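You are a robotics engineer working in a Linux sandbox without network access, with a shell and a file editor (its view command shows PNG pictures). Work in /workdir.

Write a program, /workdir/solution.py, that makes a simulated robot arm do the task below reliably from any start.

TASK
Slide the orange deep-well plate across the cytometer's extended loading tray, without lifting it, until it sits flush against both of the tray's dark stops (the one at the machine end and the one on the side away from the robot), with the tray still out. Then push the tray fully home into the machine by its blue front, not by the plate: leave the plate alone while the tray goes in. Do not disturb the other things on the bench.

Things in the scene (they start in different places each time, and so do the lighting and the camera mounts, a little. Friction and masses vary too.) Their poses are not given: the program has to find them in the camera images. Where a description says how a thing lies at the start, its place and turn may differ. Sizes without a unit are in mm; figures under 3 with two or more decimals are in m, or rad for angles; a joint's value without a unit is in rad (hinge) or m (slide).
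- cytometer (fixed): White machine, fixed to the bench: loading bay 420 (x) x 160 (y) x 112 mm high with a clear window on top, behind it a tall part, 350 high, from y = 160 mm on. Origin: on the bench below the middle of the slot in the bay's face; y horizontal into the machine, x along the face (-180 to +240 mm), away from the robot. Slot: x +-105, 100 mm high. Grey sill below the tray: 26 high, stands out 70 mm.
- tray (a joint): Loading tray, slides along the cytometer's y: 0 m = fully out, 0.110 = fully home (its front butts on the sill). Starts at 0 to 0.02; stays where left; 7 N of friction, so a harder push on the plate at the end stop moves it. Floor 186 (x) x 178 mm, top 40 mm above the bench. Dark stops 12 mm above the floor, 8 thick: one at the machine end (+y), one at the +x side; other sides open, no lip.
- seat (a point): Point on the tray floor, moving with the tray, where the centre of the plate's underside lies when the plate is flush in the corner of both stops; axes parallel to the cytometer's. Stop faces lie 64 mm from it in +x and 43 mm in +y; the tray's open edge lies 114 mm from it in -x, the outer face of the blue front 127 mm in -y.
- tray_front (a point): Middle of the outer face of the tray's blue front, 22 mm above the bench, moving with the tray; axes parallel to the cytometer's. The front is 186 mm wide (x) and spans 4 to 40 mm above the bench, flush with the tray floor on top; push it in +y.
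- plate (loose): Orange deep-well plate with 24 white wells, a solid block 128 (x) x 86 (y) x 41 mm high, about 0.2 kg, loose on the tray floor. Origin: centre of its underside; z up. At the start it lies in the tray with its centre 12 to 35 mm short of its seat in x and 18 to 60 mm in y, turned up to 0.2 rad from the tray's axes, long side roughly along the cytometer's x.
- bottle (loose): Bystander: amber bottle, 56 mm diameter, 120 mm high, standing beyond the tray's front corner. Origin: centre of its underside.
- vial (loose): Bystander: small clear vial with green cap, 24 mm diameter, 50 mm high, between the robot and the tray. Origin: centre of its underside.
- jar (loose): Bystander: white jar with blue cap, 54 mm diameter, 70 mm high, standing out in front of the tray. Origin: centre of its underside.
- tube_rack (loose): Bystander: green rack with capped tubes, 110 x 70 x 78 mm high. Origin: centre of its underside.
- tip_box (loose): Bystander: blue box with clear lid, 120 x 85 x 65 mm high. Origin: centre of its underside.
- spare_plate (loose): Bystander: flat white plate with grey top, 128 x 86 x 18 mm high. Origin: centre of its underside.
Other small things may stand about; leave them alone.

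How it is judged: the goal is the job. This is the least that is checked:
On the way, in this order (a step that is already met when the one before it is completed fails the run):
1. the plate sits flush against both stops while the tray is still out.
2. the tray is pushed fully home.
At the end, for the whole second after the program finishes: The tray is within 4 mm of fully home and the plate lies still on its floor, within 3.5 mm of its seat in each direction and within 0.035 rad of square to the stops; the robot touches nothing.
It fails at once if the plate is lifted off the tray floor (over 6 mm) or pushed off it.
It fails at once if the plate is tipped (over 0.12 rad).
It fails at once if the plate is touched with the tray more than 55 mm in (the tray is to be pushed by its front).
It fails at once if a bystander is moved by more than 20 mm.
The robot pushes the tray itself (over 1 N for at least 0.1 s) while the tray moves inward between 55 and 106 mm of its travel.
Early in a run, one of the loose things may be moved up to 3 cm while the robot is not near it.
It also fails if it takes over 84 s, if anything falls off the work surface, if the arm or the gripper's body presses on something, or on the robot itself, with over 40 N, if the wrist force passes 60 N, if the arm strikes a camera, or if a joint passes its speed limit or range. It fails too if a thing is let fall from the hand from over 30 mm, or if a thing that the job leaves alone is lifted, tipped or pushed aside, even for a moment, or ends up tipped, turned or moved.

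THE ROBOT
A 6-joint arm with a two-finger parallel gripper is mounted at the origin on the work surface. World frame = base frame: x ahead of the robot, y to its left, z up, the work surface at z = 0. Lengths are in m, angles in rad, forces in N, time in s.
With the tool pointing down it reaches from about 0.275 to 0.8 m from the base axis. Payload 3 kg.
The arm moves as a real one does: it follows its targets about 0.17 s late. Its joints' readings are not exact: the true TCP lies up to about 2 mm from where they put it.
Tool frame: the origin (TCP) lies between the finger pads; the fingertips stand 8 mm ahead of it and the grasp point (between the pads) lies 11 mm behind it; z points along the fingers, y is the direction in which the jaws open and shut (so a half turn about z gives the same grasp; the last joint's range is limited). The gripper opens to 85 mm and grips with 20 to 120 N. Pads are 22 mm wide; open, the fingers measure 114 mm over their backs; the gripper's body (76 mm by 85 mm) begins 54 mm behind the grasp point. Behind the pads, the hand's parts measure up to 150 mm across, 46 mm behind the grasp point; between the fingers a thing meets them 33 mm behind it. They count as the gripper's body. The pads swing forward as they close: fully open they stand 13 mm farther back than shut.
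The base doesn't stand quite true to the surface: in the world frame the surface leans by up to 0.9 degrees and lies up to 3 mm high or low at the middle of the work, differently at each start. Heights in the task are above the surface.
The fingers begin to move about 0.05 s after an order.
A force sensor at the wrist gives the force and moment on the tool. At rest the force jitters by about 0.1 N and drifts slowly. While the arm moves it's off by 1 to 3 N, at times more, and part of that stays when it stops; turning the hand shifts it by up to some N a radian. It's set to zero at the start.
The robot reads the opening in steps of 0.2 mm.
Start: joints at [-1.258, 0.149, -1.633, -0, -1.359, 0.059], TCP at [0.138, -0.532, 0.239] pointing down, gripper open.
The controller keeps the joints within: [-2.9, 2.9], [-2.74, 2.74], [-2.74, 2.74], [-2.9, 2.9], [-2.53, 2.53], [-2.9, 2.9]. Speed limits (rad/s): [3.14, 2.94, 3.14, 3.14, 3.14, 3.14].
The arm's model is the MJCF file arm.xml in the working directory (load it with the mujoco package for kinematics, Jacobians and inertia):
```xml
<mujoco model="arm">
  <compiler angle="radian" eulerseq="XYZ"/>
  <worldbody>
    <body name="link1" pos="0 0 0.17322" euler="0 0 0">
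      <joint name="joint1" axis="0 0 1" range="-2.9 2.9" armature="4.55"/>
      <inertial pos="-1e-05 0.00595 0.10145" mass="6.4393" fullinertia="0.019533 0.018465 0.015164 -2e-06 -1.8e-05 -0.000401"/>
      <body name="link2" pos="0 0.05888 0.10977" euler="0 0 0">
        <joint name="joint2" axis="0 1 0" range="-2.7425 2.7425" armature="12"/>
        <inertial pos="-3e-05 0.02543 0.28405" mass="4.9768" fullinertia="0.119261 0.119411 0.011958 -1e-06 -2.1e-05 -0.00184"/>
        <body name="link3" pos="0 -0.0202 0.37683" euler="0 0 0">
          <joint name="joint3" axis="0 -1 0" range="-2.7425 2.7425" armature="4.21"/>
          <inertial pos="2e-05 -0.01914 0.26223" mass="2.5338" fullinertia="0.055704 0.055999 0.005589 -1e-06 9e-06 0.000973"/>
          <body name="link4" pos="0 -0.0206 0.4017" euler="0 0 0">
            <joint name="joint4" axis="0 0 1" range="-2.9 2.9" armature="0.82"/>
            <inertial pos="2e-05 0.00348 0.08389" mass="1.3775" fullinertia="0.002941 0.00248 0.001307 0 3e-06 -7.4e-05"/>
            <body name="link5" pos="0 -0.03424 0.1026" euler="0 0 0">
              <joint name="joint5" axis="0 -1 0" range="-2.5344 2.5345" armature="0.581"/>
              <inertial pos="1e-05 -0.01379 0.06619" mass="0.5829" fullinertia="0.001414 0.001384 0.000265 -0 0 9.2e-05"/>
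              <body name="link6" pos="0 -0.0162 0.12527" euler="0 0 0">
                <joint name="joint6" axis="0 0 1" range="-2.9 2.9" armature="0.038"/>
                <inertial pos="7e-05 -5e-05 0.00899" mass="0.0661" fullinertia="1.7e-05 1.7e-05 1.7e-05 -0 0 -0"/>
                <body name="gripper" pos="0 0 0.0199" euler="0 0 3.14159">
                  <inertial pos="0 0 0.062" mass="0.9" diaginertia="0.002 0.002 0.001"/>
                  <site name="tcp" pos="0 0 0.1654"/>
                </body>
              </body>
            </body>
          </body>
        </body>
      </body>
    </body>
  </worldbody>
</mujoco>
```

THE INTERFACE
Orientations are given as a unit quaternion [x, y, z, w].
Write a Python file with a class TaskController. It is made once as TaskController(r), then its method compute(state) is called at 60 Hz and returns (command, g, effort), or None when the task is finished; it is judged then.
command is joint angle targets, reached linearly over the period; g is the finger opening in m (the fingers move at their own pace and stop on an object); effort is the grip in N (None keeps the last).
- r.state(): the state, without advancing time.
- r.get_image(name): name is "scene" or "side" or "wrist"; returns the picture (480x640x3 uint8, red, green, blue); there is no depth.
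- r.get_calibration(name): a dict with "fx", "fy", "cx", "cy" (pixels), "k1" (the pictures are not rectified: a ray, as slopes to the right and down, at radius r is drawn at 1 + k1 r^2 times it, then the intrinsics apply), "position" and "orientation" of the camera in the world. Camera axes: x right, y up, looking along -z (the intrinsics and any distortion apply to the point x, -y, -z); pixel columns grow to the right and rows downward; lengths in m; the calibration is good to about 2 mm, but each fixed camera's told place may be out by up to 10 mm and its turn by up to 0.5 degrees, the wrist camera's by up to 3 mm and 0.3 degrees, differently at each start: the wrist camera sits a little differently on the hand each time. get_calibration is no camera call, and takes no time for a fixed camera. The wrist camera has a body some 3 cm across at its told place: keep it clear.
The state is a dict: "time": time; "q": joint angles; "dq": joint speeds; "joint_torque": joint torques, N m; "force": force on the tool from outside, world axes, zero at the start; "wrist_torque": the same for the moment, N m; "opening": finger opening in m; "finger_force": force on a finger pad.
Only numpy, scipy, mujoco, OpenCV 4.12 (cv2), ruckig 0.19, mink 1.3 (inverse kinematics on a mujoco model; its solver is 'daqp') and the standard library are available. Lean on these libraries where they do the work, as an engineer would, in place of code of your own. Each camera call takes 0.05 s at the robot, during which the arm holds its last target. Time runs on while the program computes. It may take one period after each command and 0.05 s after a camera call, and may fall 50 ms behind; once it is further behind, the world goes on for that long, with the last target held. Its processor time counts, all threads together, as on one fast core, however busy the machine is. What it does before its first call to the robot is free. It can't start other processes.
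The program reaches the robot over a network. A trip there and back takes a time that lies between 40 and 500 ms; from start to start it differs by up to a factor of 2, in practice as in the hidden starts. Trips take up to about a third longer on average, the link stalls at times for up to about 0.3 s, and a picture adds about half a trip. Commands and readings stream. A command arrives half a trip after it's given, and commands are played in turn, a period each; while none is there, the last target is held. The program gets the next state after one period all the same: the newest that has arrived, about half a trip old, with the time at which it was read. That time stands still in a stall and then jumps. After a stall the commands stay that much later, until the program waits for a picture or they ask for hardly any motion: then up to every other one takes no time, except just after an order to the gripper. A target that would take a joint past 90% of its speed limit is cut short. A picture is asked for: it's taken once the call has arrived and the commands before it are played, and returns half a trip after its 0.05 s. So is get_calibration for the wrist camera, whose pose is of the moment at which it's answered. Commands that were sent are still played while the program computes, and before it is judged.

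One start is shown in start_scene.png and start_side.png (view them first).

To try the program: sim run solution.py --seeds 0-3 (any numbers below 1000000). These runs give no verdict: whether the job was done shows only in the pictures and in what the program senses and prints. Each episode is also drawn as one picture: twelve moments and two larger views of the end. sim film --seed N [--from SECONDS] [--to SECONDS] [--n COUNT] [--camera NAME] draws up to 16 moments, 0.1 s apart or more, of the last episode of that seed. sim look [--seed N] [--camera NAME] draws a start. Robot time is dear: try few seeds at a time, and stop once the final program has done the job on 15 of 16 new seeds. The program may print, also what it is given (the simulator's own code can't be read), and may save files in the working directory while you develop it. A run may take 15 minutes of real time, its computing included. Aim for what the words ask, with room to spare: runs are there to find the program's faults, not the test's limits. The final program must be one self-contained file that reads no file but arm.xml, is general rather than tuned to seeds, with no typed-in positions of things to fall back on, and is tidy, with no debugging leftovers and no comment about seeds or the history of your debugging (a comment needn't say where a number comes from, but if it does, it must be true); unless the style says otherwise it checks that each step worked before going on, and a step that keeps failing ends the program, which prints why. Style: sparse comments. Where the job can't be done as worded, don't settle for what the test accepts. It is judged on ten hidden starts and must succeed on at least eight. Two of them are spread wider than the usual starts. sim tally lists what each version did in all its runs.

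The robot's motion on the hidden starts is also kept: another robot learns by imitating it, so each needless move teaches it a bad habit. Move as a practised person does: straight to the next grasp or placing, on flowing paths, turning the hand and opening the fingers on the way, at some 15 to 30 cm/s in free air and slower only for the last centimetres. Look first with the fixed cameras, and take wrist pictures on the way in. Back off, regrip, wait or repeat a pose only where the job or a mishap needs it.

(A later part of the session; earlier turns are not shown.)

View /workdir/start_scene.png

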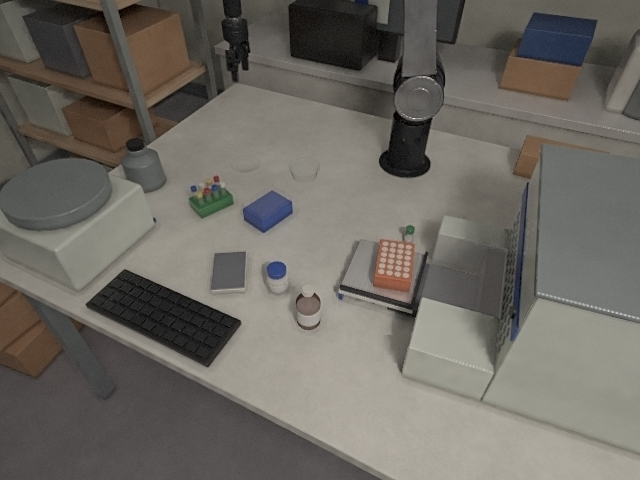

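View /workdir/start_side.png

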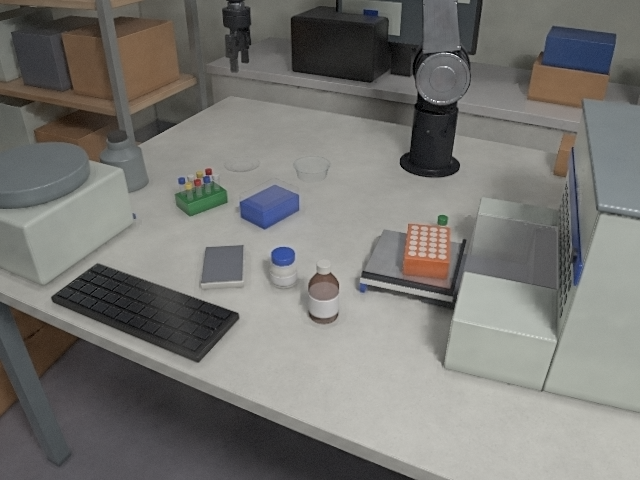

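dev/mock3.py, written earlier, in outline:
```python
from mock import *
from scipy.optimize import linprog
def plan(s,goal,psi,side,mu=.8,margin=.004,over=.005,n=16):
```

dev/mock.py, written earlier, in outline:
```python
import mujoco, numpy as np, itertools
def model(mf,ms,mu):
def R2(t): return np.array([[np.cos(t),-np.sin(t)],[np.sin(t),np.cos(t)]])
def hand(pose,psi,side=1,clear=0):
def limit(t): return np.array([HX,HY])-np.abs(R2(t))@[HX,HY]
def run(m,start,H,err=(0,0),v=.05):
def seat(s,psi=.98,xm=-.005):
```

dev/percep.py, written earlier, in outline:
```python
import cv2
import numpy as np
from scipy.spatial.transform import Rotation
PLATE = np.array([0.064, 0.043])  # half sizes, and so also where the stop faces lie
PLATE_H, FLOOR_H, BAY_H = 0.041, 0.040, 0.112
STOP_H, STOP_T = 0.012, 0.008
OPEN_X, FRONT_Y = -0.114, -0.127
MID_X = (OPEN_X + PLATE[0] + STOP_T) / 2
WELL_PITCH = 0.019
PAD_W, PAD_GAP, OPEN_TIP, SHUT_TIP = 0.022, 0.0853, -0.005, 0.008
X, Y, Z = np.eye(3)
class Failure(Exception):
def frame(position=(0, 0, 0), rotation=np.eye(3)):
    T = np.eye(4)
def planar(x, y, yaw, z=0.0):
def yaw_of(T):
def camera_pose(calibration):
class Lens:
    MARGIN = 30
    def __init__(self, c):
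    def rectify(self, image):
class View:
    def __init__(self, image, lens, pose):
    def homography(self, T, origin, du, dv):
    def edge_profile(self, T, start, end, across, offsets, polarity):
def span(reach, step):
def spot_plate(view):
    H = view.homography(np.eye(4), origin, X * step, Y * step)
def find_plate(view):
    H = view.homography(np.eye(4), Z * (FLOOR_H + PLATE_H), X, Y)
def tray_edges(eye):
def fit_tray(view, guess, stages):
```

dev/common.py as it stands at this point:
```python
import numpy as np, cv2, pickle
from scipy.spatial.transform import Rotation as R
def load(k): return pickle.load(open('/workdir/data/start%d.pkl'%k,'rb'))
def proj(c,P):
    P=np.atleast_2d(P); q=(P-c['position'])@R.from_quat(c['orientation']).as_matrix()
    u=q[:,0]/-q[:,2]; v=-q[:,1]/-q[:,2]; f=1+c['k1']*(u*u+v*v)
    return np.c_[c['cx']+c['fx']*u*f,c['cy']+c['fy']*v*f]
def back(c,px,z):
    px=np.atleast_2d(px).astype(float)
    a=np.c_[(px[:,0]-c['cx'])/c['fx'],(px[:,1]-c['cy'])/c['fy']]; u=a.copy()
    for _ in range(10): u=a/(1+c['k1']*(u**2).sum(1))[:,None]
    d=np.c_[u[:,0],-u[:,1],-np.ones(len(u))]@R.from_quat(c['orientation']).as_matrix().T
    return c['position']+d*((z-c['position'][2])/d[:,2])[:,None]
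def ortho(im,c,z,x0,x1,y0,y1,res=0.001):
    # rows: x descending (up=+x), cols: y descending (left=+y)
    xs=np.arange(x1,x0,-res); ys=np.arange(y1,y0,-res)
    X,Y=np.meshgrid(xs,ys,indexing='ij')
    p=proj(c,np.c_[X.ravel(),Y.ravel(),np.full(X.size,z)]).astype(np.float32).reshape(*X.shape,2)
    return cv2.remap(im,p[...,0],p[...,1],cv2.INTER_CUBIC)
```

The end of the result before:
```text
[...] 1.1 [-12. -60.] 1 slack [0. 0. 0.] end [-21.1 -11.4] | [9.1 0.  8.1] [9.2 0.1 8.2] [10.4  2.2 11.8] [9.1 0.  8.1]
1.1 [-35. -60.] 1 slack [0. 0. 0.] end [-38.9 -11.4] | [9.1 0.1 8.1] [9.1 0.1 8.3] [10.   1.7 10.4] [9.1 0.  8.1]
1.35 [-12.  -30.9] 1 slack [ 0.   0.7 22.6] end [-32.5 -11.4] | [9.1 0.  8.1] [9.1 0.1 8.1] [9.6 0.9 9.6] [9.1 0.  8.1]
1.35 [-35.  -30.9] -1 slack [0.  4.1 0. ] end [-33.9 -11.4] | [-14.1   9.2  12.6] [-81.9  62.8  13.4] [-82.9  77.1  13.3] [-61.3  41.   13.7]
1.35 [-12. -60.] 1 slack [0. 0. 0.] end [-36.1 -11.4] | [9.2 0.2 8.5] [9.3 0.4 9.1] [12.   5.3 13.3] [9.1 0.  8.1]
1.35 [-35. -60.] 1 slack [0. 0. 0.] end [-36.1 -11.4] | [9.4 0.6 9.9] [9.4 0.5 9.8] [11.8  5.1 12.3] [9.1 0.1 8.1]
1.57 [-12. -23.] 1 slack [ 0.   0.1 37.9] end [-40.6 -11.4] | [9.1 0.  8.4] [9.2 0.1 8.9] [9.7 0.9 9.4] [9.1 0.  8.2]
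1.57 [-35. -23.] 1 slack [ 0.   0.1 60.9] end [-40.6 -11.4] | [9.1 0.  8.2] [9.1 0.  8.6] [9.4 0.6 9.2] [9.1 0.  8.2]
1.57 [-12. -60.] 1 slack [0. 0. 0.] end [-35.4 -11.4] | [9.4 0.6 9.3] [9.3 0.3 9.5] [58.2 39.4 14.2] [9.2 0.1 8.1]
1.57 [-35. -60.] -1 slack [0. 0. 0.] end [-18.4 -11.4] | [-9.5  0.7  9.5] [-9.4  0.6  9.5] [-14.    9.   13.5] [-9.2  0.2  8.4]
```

```bash
cd /workdir/dev; cat > t4.py <<'E'
from mock3 import *
def trace(m,s):
    c,P,sl,side=best(s); H=np.array([hand(P[0],.3,side,.005)]+[hand(p,.3,side) for p in P]); start=P[0]
    d=mujoco.MjData(m); d.qpos[1:3]=start[:2]; d.qpos[4:8]=[np.cos(start[2]/2),0,0,np.sin(start[2]/2)]
    d.qpos[8:]=H[0]; d.ctrl[:]=H[0]
    for a,b,p in zip(H,H[1:],P):
        for c in np.linspace(a,b,int(np.linalg.norm((b-a)*[1,1,.07])/.05/.002)): d.ctrl[:]=c; mujoco.mj_step(m,d)
        th=2*np.arctan2(d.qpos[7],d.qpos[4]); cs=[]
        for i,k in enumerate(d.contact):
            f=np.zeros(6); mujoco.mj_contactForce(m,d,i,f)
            if 0 not in k.geom: cs.append((list(map(int,k.geom)),(R2(-th)@(k.pos[:2]-d.qpos[1:3])*1e3).round().tolist(),round(float(f[0]),1)))
        print(p*[1e3,1e3,57.3],np.r_[d.qpos[1:3]*1e3,th*57.3],round(d.qpos[0]*1e3,1),cs)
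trace(model(1,.25,.25),np.array([-.012,-.0355,-1.1]))
trace(model(1.25,.4,.4),np.array([-.012,-.06,1.57]))
E
python t4.py
```

```text
[-12.  -35.5 117. ] [-12.  -35.5 117. ] 0.0 []
[-17.8 -46.6 110.1] [-19.1 -41.5 110.8] -0.0 [([3, 5], [-44.0, -43.0], 0.0), ([3, 5], [-44.0, -43.0], 0.2)]
[-24.9 -56.8 103.2] [-26.6 -47.5 104. ] -0.0 []
[-33.2 -66.2  96.3] [-34.6 -52.3  97.3] -0.0 []
[-42.6 -74.5  89.5] [-42.5 -55.7  90.7] -0.0 [([3, 5], [-58.0, -43.0], 0.0), ([3, 5], [-58.0, -43.0], 0.7)]
[-52.8 -81.6  82.6] [-50.3 -57.9  84.1] -0.0 []
[-61.5 -85.2  75.7] [-52.5 -58.3  82.4] -0.0 []
[-55.8 -76.9  68.8] [-52.5 -58.3  82.4] -0.0 []
[-50.9 -70.4  61.9] [-52.6 -58.1  82.4] -0.0 [([3, 5], [-64.0, -30.0], 0.9), ([3, 5], [-64.0, -30.0], 1.2)]
[-47.1 -65.2  55. ] [-53.6 -55.1  82.3] -0.0 [([3, 5], [-64.0, -29.0], 0.7)]
[-44.3 -61.   48.2] [-54.7 -52.2  82. ] -0.0 [([3, 5], [-64.0, -26.0], 0.1), ([3, 5], [-64.0, -26.0], 0.2)]
[-42.5 -50.7  41.3] [-57.2 -43.   81.7] 0.0 []
[-41.9 -41.7  34.4] [-59.6 -33.7  81.1] 0.0 []
[-42.4 -33.5  27.5] [-62.1 -25.9  79.6] 1.8 [([2, 3], [64.0, 43.0], 3.5), ([2, 3], [64.0, 43.0], 3.7), ([3, 5], [-64.0, -18.0], 3.2), ([3, 5], [-64.0, -18.0], 3.6)]
[-44.  -25.7  20.6] [-66.4 -15.7  76.3] 13.6 [([2, 3], [64.0, 43.0], 3.5), ([2, 3], [64.0, 43.0], 3.7), ([3, 5], [-64.0, -18.0], 3.7), ([3, 5], [-64.0, -18.0], 3.0)]
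[-46.6 -18.   13.8] [-71.1  -5.2  72.7] 25.7 [([2, 3], [64.0, 43.0], 3.3), ([2, 3], [64.0, 43.0], 3.7), ([3, 5], [-64.0, -18.0], 2.8), ([3, 5], [-64.0, -18.0], 3.7)]
[-37.3 -11.4   6.9] [-65.5   3.9  73.9] 34.3 [([3, 5], [-64.0, -12.0], 3.3), ([3, 5], [-64.0, -12.0], 0.2)]
[-12. -60.  90.] [-12. -60.  90.] 0.0 []
[-19.6 -65.5  84.8] [-18.8 -60.2  85.7] -0.0 []
[-27.7 -70.4  79.6] [-25.6 -59.9  80.8] -0.0 []
[-36.2 -74.5  74.4] [-31.8 -58.8  75.6] -0.0 []
[-45.1 -77.7  69.2] [-37.5 -57.4  70.5] -0.0 []
[-52.3 -79.1  64. ] [-40.9 -56.1  67.2] -0.0 []
[-49.1 -74.8  58.8] [-40.9 -56.1  67.2] -0.0 []
[-46.4 -71.1  53.6] [-41.  -55.7  67.2] 0.0 []
[-44.4 -62.7  48.4] [-41.8 -50.1  67. ] 0.0 []
[-42.9 -54.8  43.2] [-42.3 -43.9  66.8] 0.0 []
[-42.1 -47.6  38. ] [-42.8 -37.9  66.3] 0.0 []
[-41.9 -41.   32.8] [-43.4 -32.9  65.5] 0.2 [([2, 3], [64.0, 43.0], 2.9), ([2, 3], [64.0, 43.0], 3.7), ([3, 5], [-64.0, -21.0], 3.7), ([3, 5], [-64.0, -21.0], 2.5)]
[-42.4 -34.9  27.6] [-46.4 -26.8  63.2] 6.7 [([2, 3], [64.0, 43.0], 3.4), ([2, 3], [64.0, 43.0], 4.0), ([3, 5], [-64.0, -21.0], 2.7), ([3, 5], [-64.0, -21.0], 3.6)]
[-43.4 -29.   22.5] [-49.6 -19.9  60.8] 13.9 [([2, 3], [64.0, 43.0], 3.4), ([2, 3], [64.0, 43.0], 3.7), ([3, 5], [-64.0, -21.0], 2.9), ([3, 5], [-64.0, -21.0], 3.4)]
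[-45.1 -23.3  17.3] [-53.2 -12.8  58.2] 21.2 [([2, 3], [64.0, 43.0], 3.4), ([2, 3], [64.0, 43.0], 3.7), ([3, 5], [-64.0, -21.0], 3.0), ([3, 5], [-64.0, -21.0], 3.4)]
[-40.5 -17.1  12.1] [-53.6  -4.4  57.9] 29.6 [([2, 3], [64.0, 43.0], 3.4), ([2, 3], [64.0, 43.0], 3.8), ([3, 5], [-64.0, -21.0], 2.9), ([3, 5], [-64.0, -21.0], 3.5)]
[-35.4 -11.4   6.9] [-53.2   4.2  58.1] 38.3 [([2, 3], [64.0, 43.0], 3.4), ([2, 3], [64.0, 43.0], 3.7), ([3, 5], [-64.0, -21.0], 2.9), ([3, 5], [-64.0, -21.0], 3.6)]
```

```bash
cd /workdir/dev; cat > mock4.py <<'E'
from mock import *
from scipy.optimize import linprog
from multiprocessing import Pool
import sys
def plan(s,goal,psi,side,mu,margin,over,n=12,wo=5):
    c2=HX**2+HY**2; al=np.arctan(mu)
    pts=np.array([[-HX+GAP*np.sin(psi),-HY]]*2+[[-HX,-HY+GAP*np.cos(psi)]]*2)*[side,1]
    ang=np.array([np.pi/2-al,np.pi/2+al,-al,al]); f=np.c_[side*np.cos(ang),np.sin(ang)]
    mom=(pts[:,0]*f[:,1]-pts[:,1]*f[:,0])/c2
    T=np.linspace(s[2],goal,n+1); mid=(T[1:]+T[:-1])/2
    step=np.hstack([R2(t)@f.T for t in mid]); tri=np.kron(np.tril(np.ones((n,n))),np.ones(4))
    Ax,Ay=tri*step[0],tri*step[1]
    lim=np.array([limit(t) for t in T[1:]]); hi=lim-margin
    hy=np.array([(lambda h:h[1]+.075*abs(np.cos(h[2]))+.014*abs(np.sin(h[2])))(hand(np.array([0,0,t]),psi,side)) for t in T[1:]])
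    hi[:,1]=np.minimum(hi[:,1],.04-hy); hi-=s[:2]
    lo=-.114-over+(HX-lim[:,0])-s[0]
    I=np.eye(n); O=0*I; o=np.zeros((n,1))
    A=np.block([[Ax,-I,O,O],[Ay,O,-I,O],[-Ax,O,O,-I],[-Ay,O,O,O]]); b=np.r_[hi[:,0],hi[:,1],-lo,np.full(n,.095+s[1])]
    r=linprog(np.r_[np.ones(4*n),np.full(2*n,20),np.full(n,wo)],A,b,np.c_[np.kron(I,mom),np.zeros((n,3*n))],np.diff(T))
    lam=r.x[:4*n]; sl=r.x[4*n:].reshape(3,n).max(1)
    return r.fun,np.r_[[s],np.c_[s[0]+Ax@lam,s[1]+Ay@lam,T[1:]]],sl
def best(s,psi,mu,margin,over):
    o=[]
    for th in (s[2]%np.pi,s[2]%np.pi-np.pi):
        if abs(th)<2.1:
            side=1 if th>0 else -1; o.append((*plan(np.r_[s[:2],th],side*.15,psi,side,mu,margin,over),side))
    return min(o,key=lambda a:a[0])
def run2(m,start,H,err,v=.05,guard=True):
    d=mujoco.MjData(m); d.qpos[1:3]=start[:2]; d.qpos[4:8]=[np.cos(start[2]/2),0,0,np.sin(start[2]/2)]
    H=np.array(H)+[*err,0]; d.qpos[8:]=H[0]; d.ctrl[:]=H[0]; left=None; ov=-1; F=0; Fm=0
    for a,b in zip(H,list(H[1:])+[H[-1]]):
        for c in np.linspace(a,b,int(max(np.linalg.norm((b-a)*[1,1,.07])/v,.002 if (a!=b).any() else .2)/.002)):
            d.ctrl[:]=c; mujoco.mj_step(m,d); F=.9*F+.1*np.hypot(*d.qfrc_constraint[8:10]); Fm=max(Fm,F)
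            if guard and left is None and F>4.5: left=150
            if left is not None:
                left-=1
                if left<0: break
        th=2*np.arctan2(d.qpos[7],d.qpos[4]); ov=max(ov,-.114-(d.qpos[1]-HX+limit(th)[0]))
        if left is not None and left<0: break
    return np.array([d.qpos[1],d.qpos[2]-d.qpos[0],(th+np.pi/2)%np.pi-np.pi/2]),d.qpos[0],ov,Fm
def trial(a):
    i,par=a; g=np.random.default_rng(i); mu=g.uniform(.15,.38); m=model(g.uniform(.75,1.3),mu,mu)
    while 1:
        s=np.array([g.uniform(-.035,-.012),g.uniform(-.06,-.018),g.choice([-1,1])*g.uniform(.35,1.57)])
        if (s[:2]<limit(s[2])-.001).all(): break
    err=g.normal(0,.0008,2); tray=0; ov=-1; n=0; Fm=0; s0=s
    while abs(s[2])>.33 and n<4:
        c,P,sl,side=best(s,*par); H=[hand(P[0],par[0],side,.005)]+[hand(p,par[0],side) for p in P]
        s,t,o,F=run2(m,P[0],H,err); tray+=t; ov=max(ov,o); n+=1; Fm=max(F,Fm)
    return n,abs(s[2])<=.33,tray*1e3,ov*1e3,Fm,*s0
if __name__=='__main__':
  with Pool(4) as p:
    for par in itertools.product((.25,.35,.45),(.35,.5,.65),(.003,.007),(.01,.04)):
        r=np.array(p.map(trial,[(i,par) for i in range(120)]))
        print(par,'n %.2f fail %d tray>5: %d >12: %d max %.0f ov90 %.0f max %.0f F %.0f'%(r[:,0].mean(),(r[:,1]==0).sum(),(r[:,2]>5).sum(),(r[:,2]>12).sum(),r[:,2].max(),np.percentile(r[:,3],90),r[:,3].max(),r[:,4].max()),flush=True)
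E
time OMP_NUM_THREADS=1 python mock4.py
```

```text
multiprocessing.pool.RemoteTraceback: 
"""
Traceback (most recent call last):
  File "/workdir/dev/mock4.py", line 48, in trial
    c,P,sl,side=best(s,*par); H=[hand(P[0],par[0],side,.005)]+[hand(p,par[0],side) for p in P]
                ~~~~^^^^^^^^
  File "/workdir/dev/mock4.py", line 26, in best
    side=1 if th>0 else -1; o.append((*plan(np.r_[s[:2],th],side*.15,psi,side,mu,margin,over),side))
                                       ~~~~^^^^^^^^^^^^^^^^^^^^^^^^^^^^^^^^^^^^^^^^^^^^^^^^^^
  File "/workdir/dev/mock4.py", line 20, in plan
    lam=r.x[:4*n]; sl=r.x[4*n:].reshape(3,n).max(1)
        ~~~^^^^^^
TypeError: 'NoneType' object is not subscriptable
"""

The above exception was the direct cause of the following exception:

Traceback (most recent call last):
  File "/workdir/dev/mock4.py", line 54, in <module>
    r=np.array(p.map(trial,[(i,par) for i in range(120)]))
               ~~~~~^^^^^^^^^^^^^^^^^^^^^^^^^^^^^^^^^^^^^
TypeError: 'NoneType' object is not subscriptable

real	0m2.533s
user	0m8.008s
sys	0m0.112s
```

```bash
cd /workdir/dev; sed -i 's/\[-Ay,O,O,O\]/[-Ay,O,O,-I]/' mock4.py; time OMP_NUM_THREADS=1 python mock4.py
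```

```text
(0.25, 0.35, 0.003, 0.01) n 1.58 fail 13 tray>5: 23 >12: 7 max 18 ov90 75 max 28531 F 9
(0.25, 0.35, 0.003, 0.04) n 1.44 fail 8 tray>5: 17 >12: 7 max 25 ov90 72 max 1984 F 8
(0.25, 0.35, 0.007, 0.01) n 1.54 fail 11 tray>5: 23 >12: 9 max 18 ov90 72 max 653 F 9
(0.25, 0.35, 0.007, 0.04) n 1.43 fail 7 tray>5: 19 >12: 7 max 16 ov90 76 max 664 F 8
(0.25, 0.5, 0.003, 0.01) n 1.48 fail 7 tray>5: 21 >12: 12 max 29 ov90 63 max 1587 F 8
(0.25, 0.5, 0.003, 0.04) n 1.38 fail 8 tray>5: 18 >12: 8 max 28 ov90 63 max 33112 F 9
(0.25, 0.5, 0.007, 0.01) n 1.52 fail 11 tray>5: 22 >12: 15 max 29 ov90 66 max 3025 F 8
(0.25, 0.5, 0.007, 0.04) n 1.47 fail 10 tray>5: 18 >12: 12 max 29 ov90 64 max 1422 F 7
(0.25, 0.65, 0.003, 0.01) n 1.32 fail 5 tray>5: 7 >12: 5 max 29 ov90 34 max 3333 F 26
(0.25, 0.65, 0.003, 0.04) n 1.40 fail 6 tray>5: 9 >12: 7 max 29 ov90 42 max 77 F 7
(0.25, 0.65, 0.007, 0.01) n 1.37 fail 4 tray>5: 16 >12: 7 max 25 ov90 42 max 67 F 8
(0.25, 0.65, 0.007, 0.04) n 1.44 fail 9 tray>5: 13 >12: 10 max 30 ov90 44 max 2289 F 7
(0.35, 0.35, 0.003, 0.01) n 1.70 fail 15 tray>5: 15 >12: 6 max 21 ov90 375 max 713 F 9
(0.35, 0.35, 0.003, 0.04) n 1.67 fail 16 tray>5: 13 >12: 5 max 21 ov90 390 max 711 F 9
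(0.35, 0.35, 0.007, 0.01) n 1.71 fail 16 tray>5: 18 >12: 4 max 18 ov90 376 max 719 F 9
(0.35, 0.35, 0.007, 0.04) n 1.64 fail 17 tray>5: 15 >12: 4 max 20 ov90 395 max 3452 F 18
(0.35, 0.5, 0.003, 0.01) n 1.48 fail 10 tray>5: 15 >12: 4 max 26 ov90 71 max 2862 F 9
(0.35, 0.5, 0.003, 0.04) n 1.47 fail 6 tray>5: 11 >12: 4 max 14 ov90 67 max 590 F 7
(0.35, 0.5, 0.007, 0.01) n 1.53 fail 10 tray>5: 17 >12: 5 max 18 ov90 92 max 743 F 9
(0.35, 0.5, 0.007, 0.04) n 1.40 fail 6 tray>5: 12 >12: 6 max 27 ov90 70 max 1629 F 8
(0.35, 0.65, 0.003, 0.01) n 1.35 fail 4 tray>5: 8 >12: 3 max 32 ov90 46 max 67 F 8
(0.35, 0.65, 0.003, 0.04) n 1.32 fail 1 tray>5: 8 >12: 1 max 26 ov90 56 max 70 F 7
(0.35, 0.65, 0.007, 0.01) n 1.36 fail 5 tray>5: 7 >12: 4 max 27 ov90 48 max 603 F 8
(0.35, 0.65, 0.007, 0.04) n 1.23 fail 1 tray>5: 7 >12: 2 max 26 ov90 56 max 70 F 7
(0.45, 0.35, 0.003, 0.01) n 1.84 fail 18 tray>5: 24 >12: 5 max 30 ov90 478 max 724 F 11
(0.45, 0.35, 0.003, 0.04) n 1.81 fail 18 tray>5: 19 >12: 4 max 25 ov90 478 max 724 F 11
(0.45, 0.35, 0.007, 0.01) n 1.86 fail 17 tray>5: 28 >12: 8 max 27 ov90 505 max 724 F 11
(0.45, 0.35, 0.007, 0.04) n 1.86 fail 19 tray>5: 24 >12: 7 max 27 ov90 505 max 724 F 11
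(0.45, 0.5, 0.003, 0.01) n 1.67 fail 17 tray>5: 15 >12: 2 max 17 ov90 412 max 736 F 9
(0.45, 0.5, 0.003, 0.04) n 1.74 fail 17 tray>5: 15 >12: 2 max 17 ov90 409 max 731 F 9
(0.45, 0.5, 0.007, 0.01) n 1.71 fail 17 tray>5: 16 >12: 2 max 16 ov90 464 max 1194 F 9
(0.45, 0.5, 0.007, 0.04) n 1.67 fail 16 tray>5: 15 >12: 5 max 24 ov90 415 max 750 F 9
(0.45, 0.65, 0.003, 0.01) n 1.41 fail 6 tray>5: 8 >12: 4 max 29 ov90 58 max 1792 F 15
(0.45, 0.65, 0.003, 0.04) n 1.42 fail 4 tray>5: 12 >12: 0 max 7 ov90 61 max 1373 F 9
(0.45, 0.65, 0.007, 0.01) n 1.30 fail 1 tray>5: 10 >12: 5 max 28 ov90 63 max 446 F 9
(0.45, 0.65, 0.007, 0.04) n 1.33 fail 2 tray>5: 11 >12: 1 max 18 ov90 62 max 509 F 9

real	1m16.389s
user	4m35.648s
sys	0m0.958s
```

```bash
cd /workdir; for s in $(seq 56 215); do p=$(sim look --seed $s | awk '{print $2}'); mv $p data/looks/s$s.png; done; cd dev; cat > t5.py <<'E'
from percep import *
from common import load
import glob
cals=[load(k)['scene_cal'] for k in range(8)]; c=dict(cals[0]); c['position']=np.mean([a['position'] for a in cals],0); c['orientation']=np.mean([a['orientation'] for a in cals],0)
L=Lens(c); res=[]; ims=[]
def tmpl(a):
    t=np.zeros((81,81),np.float32); T=planar(40,40,a)
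    cv2.fillConvexPoly(t,np.int32([(T@[x*32,y*21.5,0,1])[:2]*16 for x,y in((1,1),(-1,1),(-1,-1),(1,-1))]),1,shift=4)
    for i in range(6):
        for j in range(4): cv2.circle(t,np.int32((T@[(i-2.5)*9.5,(j-1.5)*9.5,0,1])[:2]*16),64,-.6,-1,shift=4)
    return cv2.GaussianBlur(t,None,1)
A=np.radians(np.arange(-90,90,3)); TM=[tmpl(a) for a in A]
for s in range(8,216):
    im=cv2.imread('../data/looks/s%d.png'%s)[...,::-1]; v=View(im,L,camera_pose(c)); p,b=spot_plate(v)
    T,sc=fit_tray(v,planar(p[0]+.015,p[1]+.04,0,FLOOR_H),[(.05,.0025,.5,.025),(.01,.001,.03,.005)])
    rgb=np.nan_to_num(L.rectify(im)); W=lambda img,z,o,n,st=.002:cv2.warpPerspective(img,v.homography(T,np.array([o[0],o[1],z]),X*st,Y*st),n,flags=cv2.INTER_LINEAR|cv2.WARP_INVERSE_MAP)
    g=W(v.shade,.012,(.066,-.17),(3,45)).mean(1); dy=-.17+.002*(np.diff(g).argmin()+.5)+.127
    T=T@planar(0,dy,0)
    r=W(v.redness,.041,(-.16,-.17),(140,140)); m=[cv2.minMaxLoc(cv2.matchTemplate(r,t,cv2.TM_CCOEFF_NORMED)) for t in TM]; i=np.argmax([a[1] for a in m])
    pl=np.array(m[i][3])*2+[-80,-90]
    G=cv2.GaussianBlur(W(rgb[...,1]-rgb[...,[0,2]].max(2),.005,(-.28,-.2),(100,140)),None,3); vi=np.array(cv2.minMaxLoc(G)[3])*2+[-280,-200]
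    B=cv2.GaussianBlur(W(rgb[...,2]-rgb[...,[0,1]].max(2),.026,(-.15,-.36),(150,100)),None,8); ja=np.array(cv2.minMaxLoc(B)[3])*2+[-150,-360]
    res.append([s,b*1e3,*p*1e3,np.degrees(yaw_of(T)),*pl,np.degrees(A[i]),*vi,*ja])
r=np.array(res); np.set_printoptions(precision=0,suppress=True,linewidth=150,threshold=99999)
print('seed b px py yaw | plate x y th | vial | jar'); print(np.percentile(r,[0,2,10,50,90,98,100],axis=0)); print(r[abs(r[:,7])>16])
E
python t5.py
```

```text
seed b px py yaw | plate x y th | vial | jar
[[   8.   35.  446.   68.   -9.  -54.  -74.  -90. -228. -126. -150. -360.]
 [  12.   44.  463.   88.   -8.  -48.  -68.  -90. -218. -118.  -82. -360.]
 [  29.   49.  498.  115.   -6.  -34.  -58.  -22. -208. -103.   22. -304.]
 [ 112.   57.  578.  184.   -1.  -24.  -42.    0. -196.  -62.   52. -281.]
 [ 194.   66.  663.  260.    6.  -10.  -29.    9. -183.  -24.   92. -268.]
 [ 211.   71.  694.  279.    8.    3.  -17.   20. -176.  -11.   98. -258.]
 [ 215.   75.  702.  300.   10.    8.   20.   84. -168.   18.  148. -162.]]
[[  11.   73.  642.  128.   -7.  -26.  -52.  -21. -200.  -96.   60. -264.]
 [  24.   64.  498.  300.   -1.  -28.  -38.  -21. -206.  -40.   46. -290.]
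 [  37.   46.  634.  104.    3.  -10.  -50.  -78. -198.  -46.   78. -290.]
 [  40.   66.  654.  148.   -7.    4.  -44.  -84. -208. -118.   80. -278.]
 [  45.   73.  602.  152.    3.  -24.  -50.  -87. -192.  -22.   86. -278.]
 [  62.   71.  466.  176.   -3.  -26.  -44.  -30. -208. -112.   56. -278.]
 [  69.   63.  610.  144.    5.  -28.  -46.   78. -182. -114.   76. -270.]
 [  75.   73.  594.   88.    5.  -22.  -36.  -90. -212.  -26.  -52. -162.]
 [  81.   66.  502.  164.    3.  -32.  -48.  -87. -170.  -78.   42. -274.]
 [  82.   59.  642.  164.    9.  -26.  -34.  -90. -192. -100.   34. -272.]
 [  84.   57.  658.  196.    8.  -14.  -46.  -81. -198.  -72.   64. -284.]
 [ 101.   66.  690.  180.   -0.  -18.  -44.   81. -194.  -26.   50. -268.]
 [ 110.   63.  546.  224.    1.  -22.  -44.  -24. -196.  -62.   76. -272.]
 [ 113.   64.  566.  100.    1.    6.  -54.  -87. -186.  -88.  -54. -340.]
 [ 120.   64.  554.  124.    3.   -4.  -42.  -90. -208.  -60.   28. -296.]
 [ 123.   70.  566.  180.   -1.    6.  -40.  -90. -204.  -34.   40. -266.]
 [ 162.   64.  594.  188.    5.   -6.  -48.   84. -192. -104.   50. -276.]
 [ 168.   68.  506.  108.    2.  -14.  -46.  -90. -208. -102.   94. -270.]
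 [ 171.   62.  514.  136.   -2.    6.  -50.  -90. -202. -100.   98. -274.]
 [ 174.   75.  550.  172.    1.   -6.  -54.  -90. -196.  -64.   32. -284.]
 [ 177.   66.  474.   96.   -1.   -8.  -52.  -90. -198.  -24.  148. -360.]
 [ 178.   67.  586.  116.    6.    8.  -54.  -90. -180.  -70.   66. -282.]
 [ 181.   66.  666.  184.    4.  -50.  -48.  -87. -184.  -34.   20. -296.]
 [ 191.   67.  606.  228.   -2.  -50.  -50.  -90. -180.  -50.   30. -268.]
 [ 200.   62.  610.  148.   -3.   -8.  -44.  -87. -180.  -64.   58. -276.]
 [ 208.   61.  562.  188.    2.   -2.  -50.  -87. -200.  -32.   40. -302.]
 [ 212.   61.  514.   84.    7.   -2.  -52.   81. -188.  -94.   84. -276.]
 [ 213.   53.  702.  156.   -1.  -20.  -46.   21. -184.  -84.   46. -264.]]
```

```bash
cd /workdir/dev; cat > t6.py <<'E'
from mock import *
import mock
for label,f in (('ell',lambda m:None),('noslip',lambda m:setattr(m.opt,'noslip_iterations',3)),('pyr',lambda m:setattr(m.opt,'cone',0)),('soft',lambda m:m.geom_solref.__setitem__((slice(None),0),.02))):
 for v in (.05,.02):
  for Rr,ang in ((.08,124),(.1,105),(.045,45),(.03,45),(.06,80)):
    m=model(1.,.25,.25); f(m); m.geom_contype[1:3]=0; m.geom_conaffinity[1:3]=0; m.geom_size[0,:2]=.3; m.geom_aabb[0,3:5]=.3; m.geom_rbound[0]=.5;m.bvh_aabb[:,3:]=.5
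    P=[np.array([0,-.04,1.57])]
    for t in np.linspace(1.57,.57,21)[1:]: P.append(np.r_[P[-1][:2]+Rr*.05*np.array([np.cos(t+.025+np.radians(ang)),np.sin(t+.025+np.radians(ang))]),t])
    r=run(m,P[0],[hand(P[0],.35,1,.005)]+[hand(p,.35) for p in P],v=v)
    print(label,v,Rr,ang,r[:3]-P[-1]*[1e3,1e3,57.3])
E
python t6.py
```

```text
ell 0.05 0.08 124 [12.7 19.3  9. ]
ell 0.05 0.1 105 [15.6 11.6  1.4]
ell 0.05 0.045 45 [ 0.9 11.9 11.7]
ell 0.05 0.03 45 [ 0.3 15.7 14.9]
ell 0.05 0.06 80 [1.1 9.1 9.1]
ell 0.02 0.08 124 [22.1 17.5 14.7]
ell 0.02 0.1 105 [19.2 12.9  0.6]
ell 0.02 0.045 45 [ 1.  10.1 10.1]
ell 0.02 0.03 45 [ 0.4 14.8 14.2]
ell 0.02 0.06 80 [1.  8.6 8.8]
noslip 0.05 0.08 124 [12.9 19.3  8.9]
noslip 0.05 0.1 105 [15.7 11.7  1.5]
noslip 0.05 0.045 45 [ 0.9 12.3 11.9]
noslip 0.05 0.03 45 [ 0.3 15.8 14.9]
noslip 0.05 0.06 80 [1.1 9.  9. ]
noslip 0.02 0.08 124 [21.9 17.5 14.3]
noslip 0.02 0.1 105 [19.5 13.   0.5]
noslip 0.02 0.045 45 [ 0.9 10.9 10.9]
noslip 0.02 0.03 45 [ 0.5 14.6 14. ]
noslip 0.02 0.06 80 [1.  8.7 8.9]
pyr 0.05 0.08 124 [26.5 16.8 21.9]
pyr 0.05 0.1 105 [16.6 14.6  3.2]
pyr 0.05 0.045 45 [-0.  17.4 16.2]
pyr 0.05 0.03 45 [-1.2 22.6 21.2]
pyr 0.05 0.06 80 [ 0.7 13.6 13.1]
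pyr 0.02 0.08 124 [26.1 16.9 18.8]
pyr 0.02 0.1 105 [14.8 12.7  2.8]
pyr 0.02 0.045 45 [-0.3 17.9 16.8]
pyr 0.02 0.03 45 [-1.2 22.3 20.6]
pyr 0.02 0.06 80 [ 0.7 12.8 12.5]
soft 0.05 0.08 124 [11.4 17.1  8.3]
soft 0.05 0.1 105 [15.   9.6  0.1]
soft 0.05 0.045 45 [1.1 7.4 7.5]
soft 0.05 0.03 45 [ 1.  12.  11.6]
soft 0.05 0.06 80 [1.1 6.8 6.9]
soft 0.02 0.08 124 [ 9.9 15.7  8.3]
soft 0.02 0.1 105 [13.3  9.   0.5]
soft 0.02 0.045 45 [1.  8.2 8.5]
soft 0.02 0.03 45 [ 0.7 13.1 12.8]
soft 0.02 0.06 80 [1.  6.8 7.2]
```

```bash
cd /workdir/dev; cat > t7.py <<'E'
from mock import *
np.set_printoptions(precision=3)
m=model(1.,.25,.25); d=mujoco.MjData(m); s=np.array([-.02,-.05,0.]); d.qpos[1:3]=s[:2]
h=hand(s,.35,1,.0)+[-.003,0,0]; d.qpos[8:]=h
for i in range(330):
    d.ctrl[:]=h+np.array([-.26,.97,0])*.03*i*.002; mujoco.mj_step(m,d)
    if i>305:
        o=[]
        for j,k in enumerate(d.contact):
            f=np.zeros(6); mujoco.mj_contactForce(m,d,j,f); F=k.frame.reshape(3,3).T@f[:3]
            o.append((int(k.geom[0]),int(k.geom[1]),*( F.round(2).tolist())))
        print(round(d.qpos[3]*1e6),d.qvel[1:4]*1e3,round(d.qvel[6],2),o)
E
python t7.py
```

```text
-9 [ 3.254 25.556  7.669] -0.26 [(0, 3, -0.12, -0.08, 0.56), (0, 3, -0.1, -0.26, 1.1), (0, 3, 0.15, -0.15, 0.84), (0, 3, 0.05, -0.33, 1.33), (3, 5, -0.05, -0.63, 0.63), (3, 5, -0.08, -0.56, 0.57)]
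-23 [ 7.177 24.8   -6.91 ] -0.27 [(0, 3, -0.07, -0.02, 0.29), (0, 3, 0.03, -0.05, 0.22)]
-16 [ 2.306 18.01   3.594] -0.16 [(0, 3, -0.08, -0.24, 0.99), (0, 3, -0.1, -0.13, 0.66), (0, 3, 0.03, -0.19, 0.75), (0, 3, 0.08, -0.13, 0.61)]
-8 [ 1.132 13.354  4.267] -0.1 [(0, 3, -0.04, -0.15, 0.61), (0, 3, -0.07, -0.11, 0.51), (0, 3, 0.01, -0.11, 0.44), (0, 3, 0.05, -0.1, 0.46)]
6 [ 2.178 23.294  6.804] -0.24 [(0, 3, -0.1, -0.26, 1.14), (0, 3, -0.08, -0.05, 0.39), (0, 3, 0.06, -0.37, 1.52), (0, 3, 0.19, -0.16, 0.99), (3, 5, 0.01, -1.01, 0.99), (3, 5, -0.11, -0.82, 0.83)]
0 [  2.177  23.295 -12.816] -0.24 []
-45 [  9.45   21.604 -22.533] -0.25 [(0, 3, 0.03, -0.11, 0.43), (0, 3, -0.14, -0.03, 0.56)]
-44 [ 1.943 11.723  0.544] -0.1 [(0, 3, 0.04, -0.28, 1.12), (0, 3, 0.1, -0.17, 0.8), (0, 3, -0.09, -0.34, 1.42), (0, 3, -0.11, -0.2, 0.92)]
-25 [ 2.771 25.877  9.605] -0.28 [(0, 3, 0.08, -0.53, 2.13), (0, 3, 0.25, -0.2, 1.27), (0, 3, -0.14, -0.35, 1.52), (0, 3, -0.1, -0.05, 0.47), (3, 5, -0.01, -1.38, 1.37), (3, 5, -0.2, -1.14, 1.15)]
-9 [ 2.641 21.035  7.739] -0.21 [(0, 3, 0.0, 0.0, 0.0), (0, 3, 0.13, -0.17, 0.85), (0, 3, -0.09, -0.22, 0.93)]
2 [ 2.239 18.357  5.622] -0.16 [(0, 3, -0.01, -0.01, 0.06), (0, 3, -0.17, -0.17, 0.95), (0, 3, 0.02, -0.18, 0.74)]
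-20 [ -0.153  20.997 -10.996] -0.14 [(0, 3, -0.01, -0.07, 0.3)]
-19 [ 0.948 10.883  0.445] -0.08 [(0, 3, 0.02, -0.04, 0.2), (0, 3, 0.03, -0.33, 1.32), (0, 3, -0.27, -0.29, 1.59)]
-7 [ 2.349 22.519  6.059] -0.23 [(0, 3, 0.02, -0.01, 0.09), (0, 3, 0.11, -0.75, 3.02), (0, 3, -0.35, -0.21, 1.64), (3, 5, -0.14, -0.88, 0.89), (3, 5, -0.21, -1.32, 1.33)]
-11 [ 6.084 26.133 -2.13 ] -0.28 [(0, 3, 0.0, 0.0, 0.0), (0, 3, -0.16, -0.07, 0.71), (3, 5, -0.24, -0.44, -0.43), (3, 5, 0.0, 0.0, 0.0)]
-4 [ 2.96  18.17   3.434] -0.18 [(0, 3, 0.0, 0.0, 0.0), (0, 3, 0.04, -0.31, 1.27), (0, 3, -0.25, -0.18, 1.25)]
4 [ 0.106 16.744  3.954] -0.13 [(0, 3, -0.02, -0.1, 0.39), (0, 3, -0.08, -0.2, 0.86), (0, 3, 0.04, -0.19, 0.76)]
5 [ 0.134 24.383  0.528] -0.23 [(0, 3, -0.02, -0.08, 0.33), (0, 3, -0.11, -0.12, 0.65), (3, 5, -0.19, -0.63, -0.64)]
-14 [  0.136  24.386 -19.091] -0.23 []
-17 [-1.034 13.008 -1.43 ] -0.13 [(0, 3, 0.0, -0.0, 0.01), (0, 3, 0.12, -0.43, 1.79), (0, 3, -0.3, -0.37, 1.92)]
-6 [ 0.92  23.134  5.474] -0.24 [(0, 3, 0.01, -0.01, 0.06), (0, 3, 0.13, -0.73, 2.99), (0, 3, -0.35, -0.23, 1.67), (3, 5, -0.12, -0.67, 0.68), (3, 5, -0.31, -1.36, 1.38)]
6 [ 1.46  22.627  5.852] -0.23 [(0, 3, 0.0, 0.0, 0.0), (0, 3, 0.06, -0.35, 1.42), (0, 3, -0.25, -0.17, 1.22), (3, 5, -0.16, -0.63, 0.64)]
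-13 [ 4.872 23.64  -9.301] -0.24 [(0, 3, -0.07, -0.04, 0.33), (0, 3, 0.02, -0.02, 0.12)]
-45 [ -5.167  22.007 -16.245] -0.13 [(0, 3, 0.01, -0.18, 0.71), (0, 3, 0.05, -0.13, 0.56)]
```

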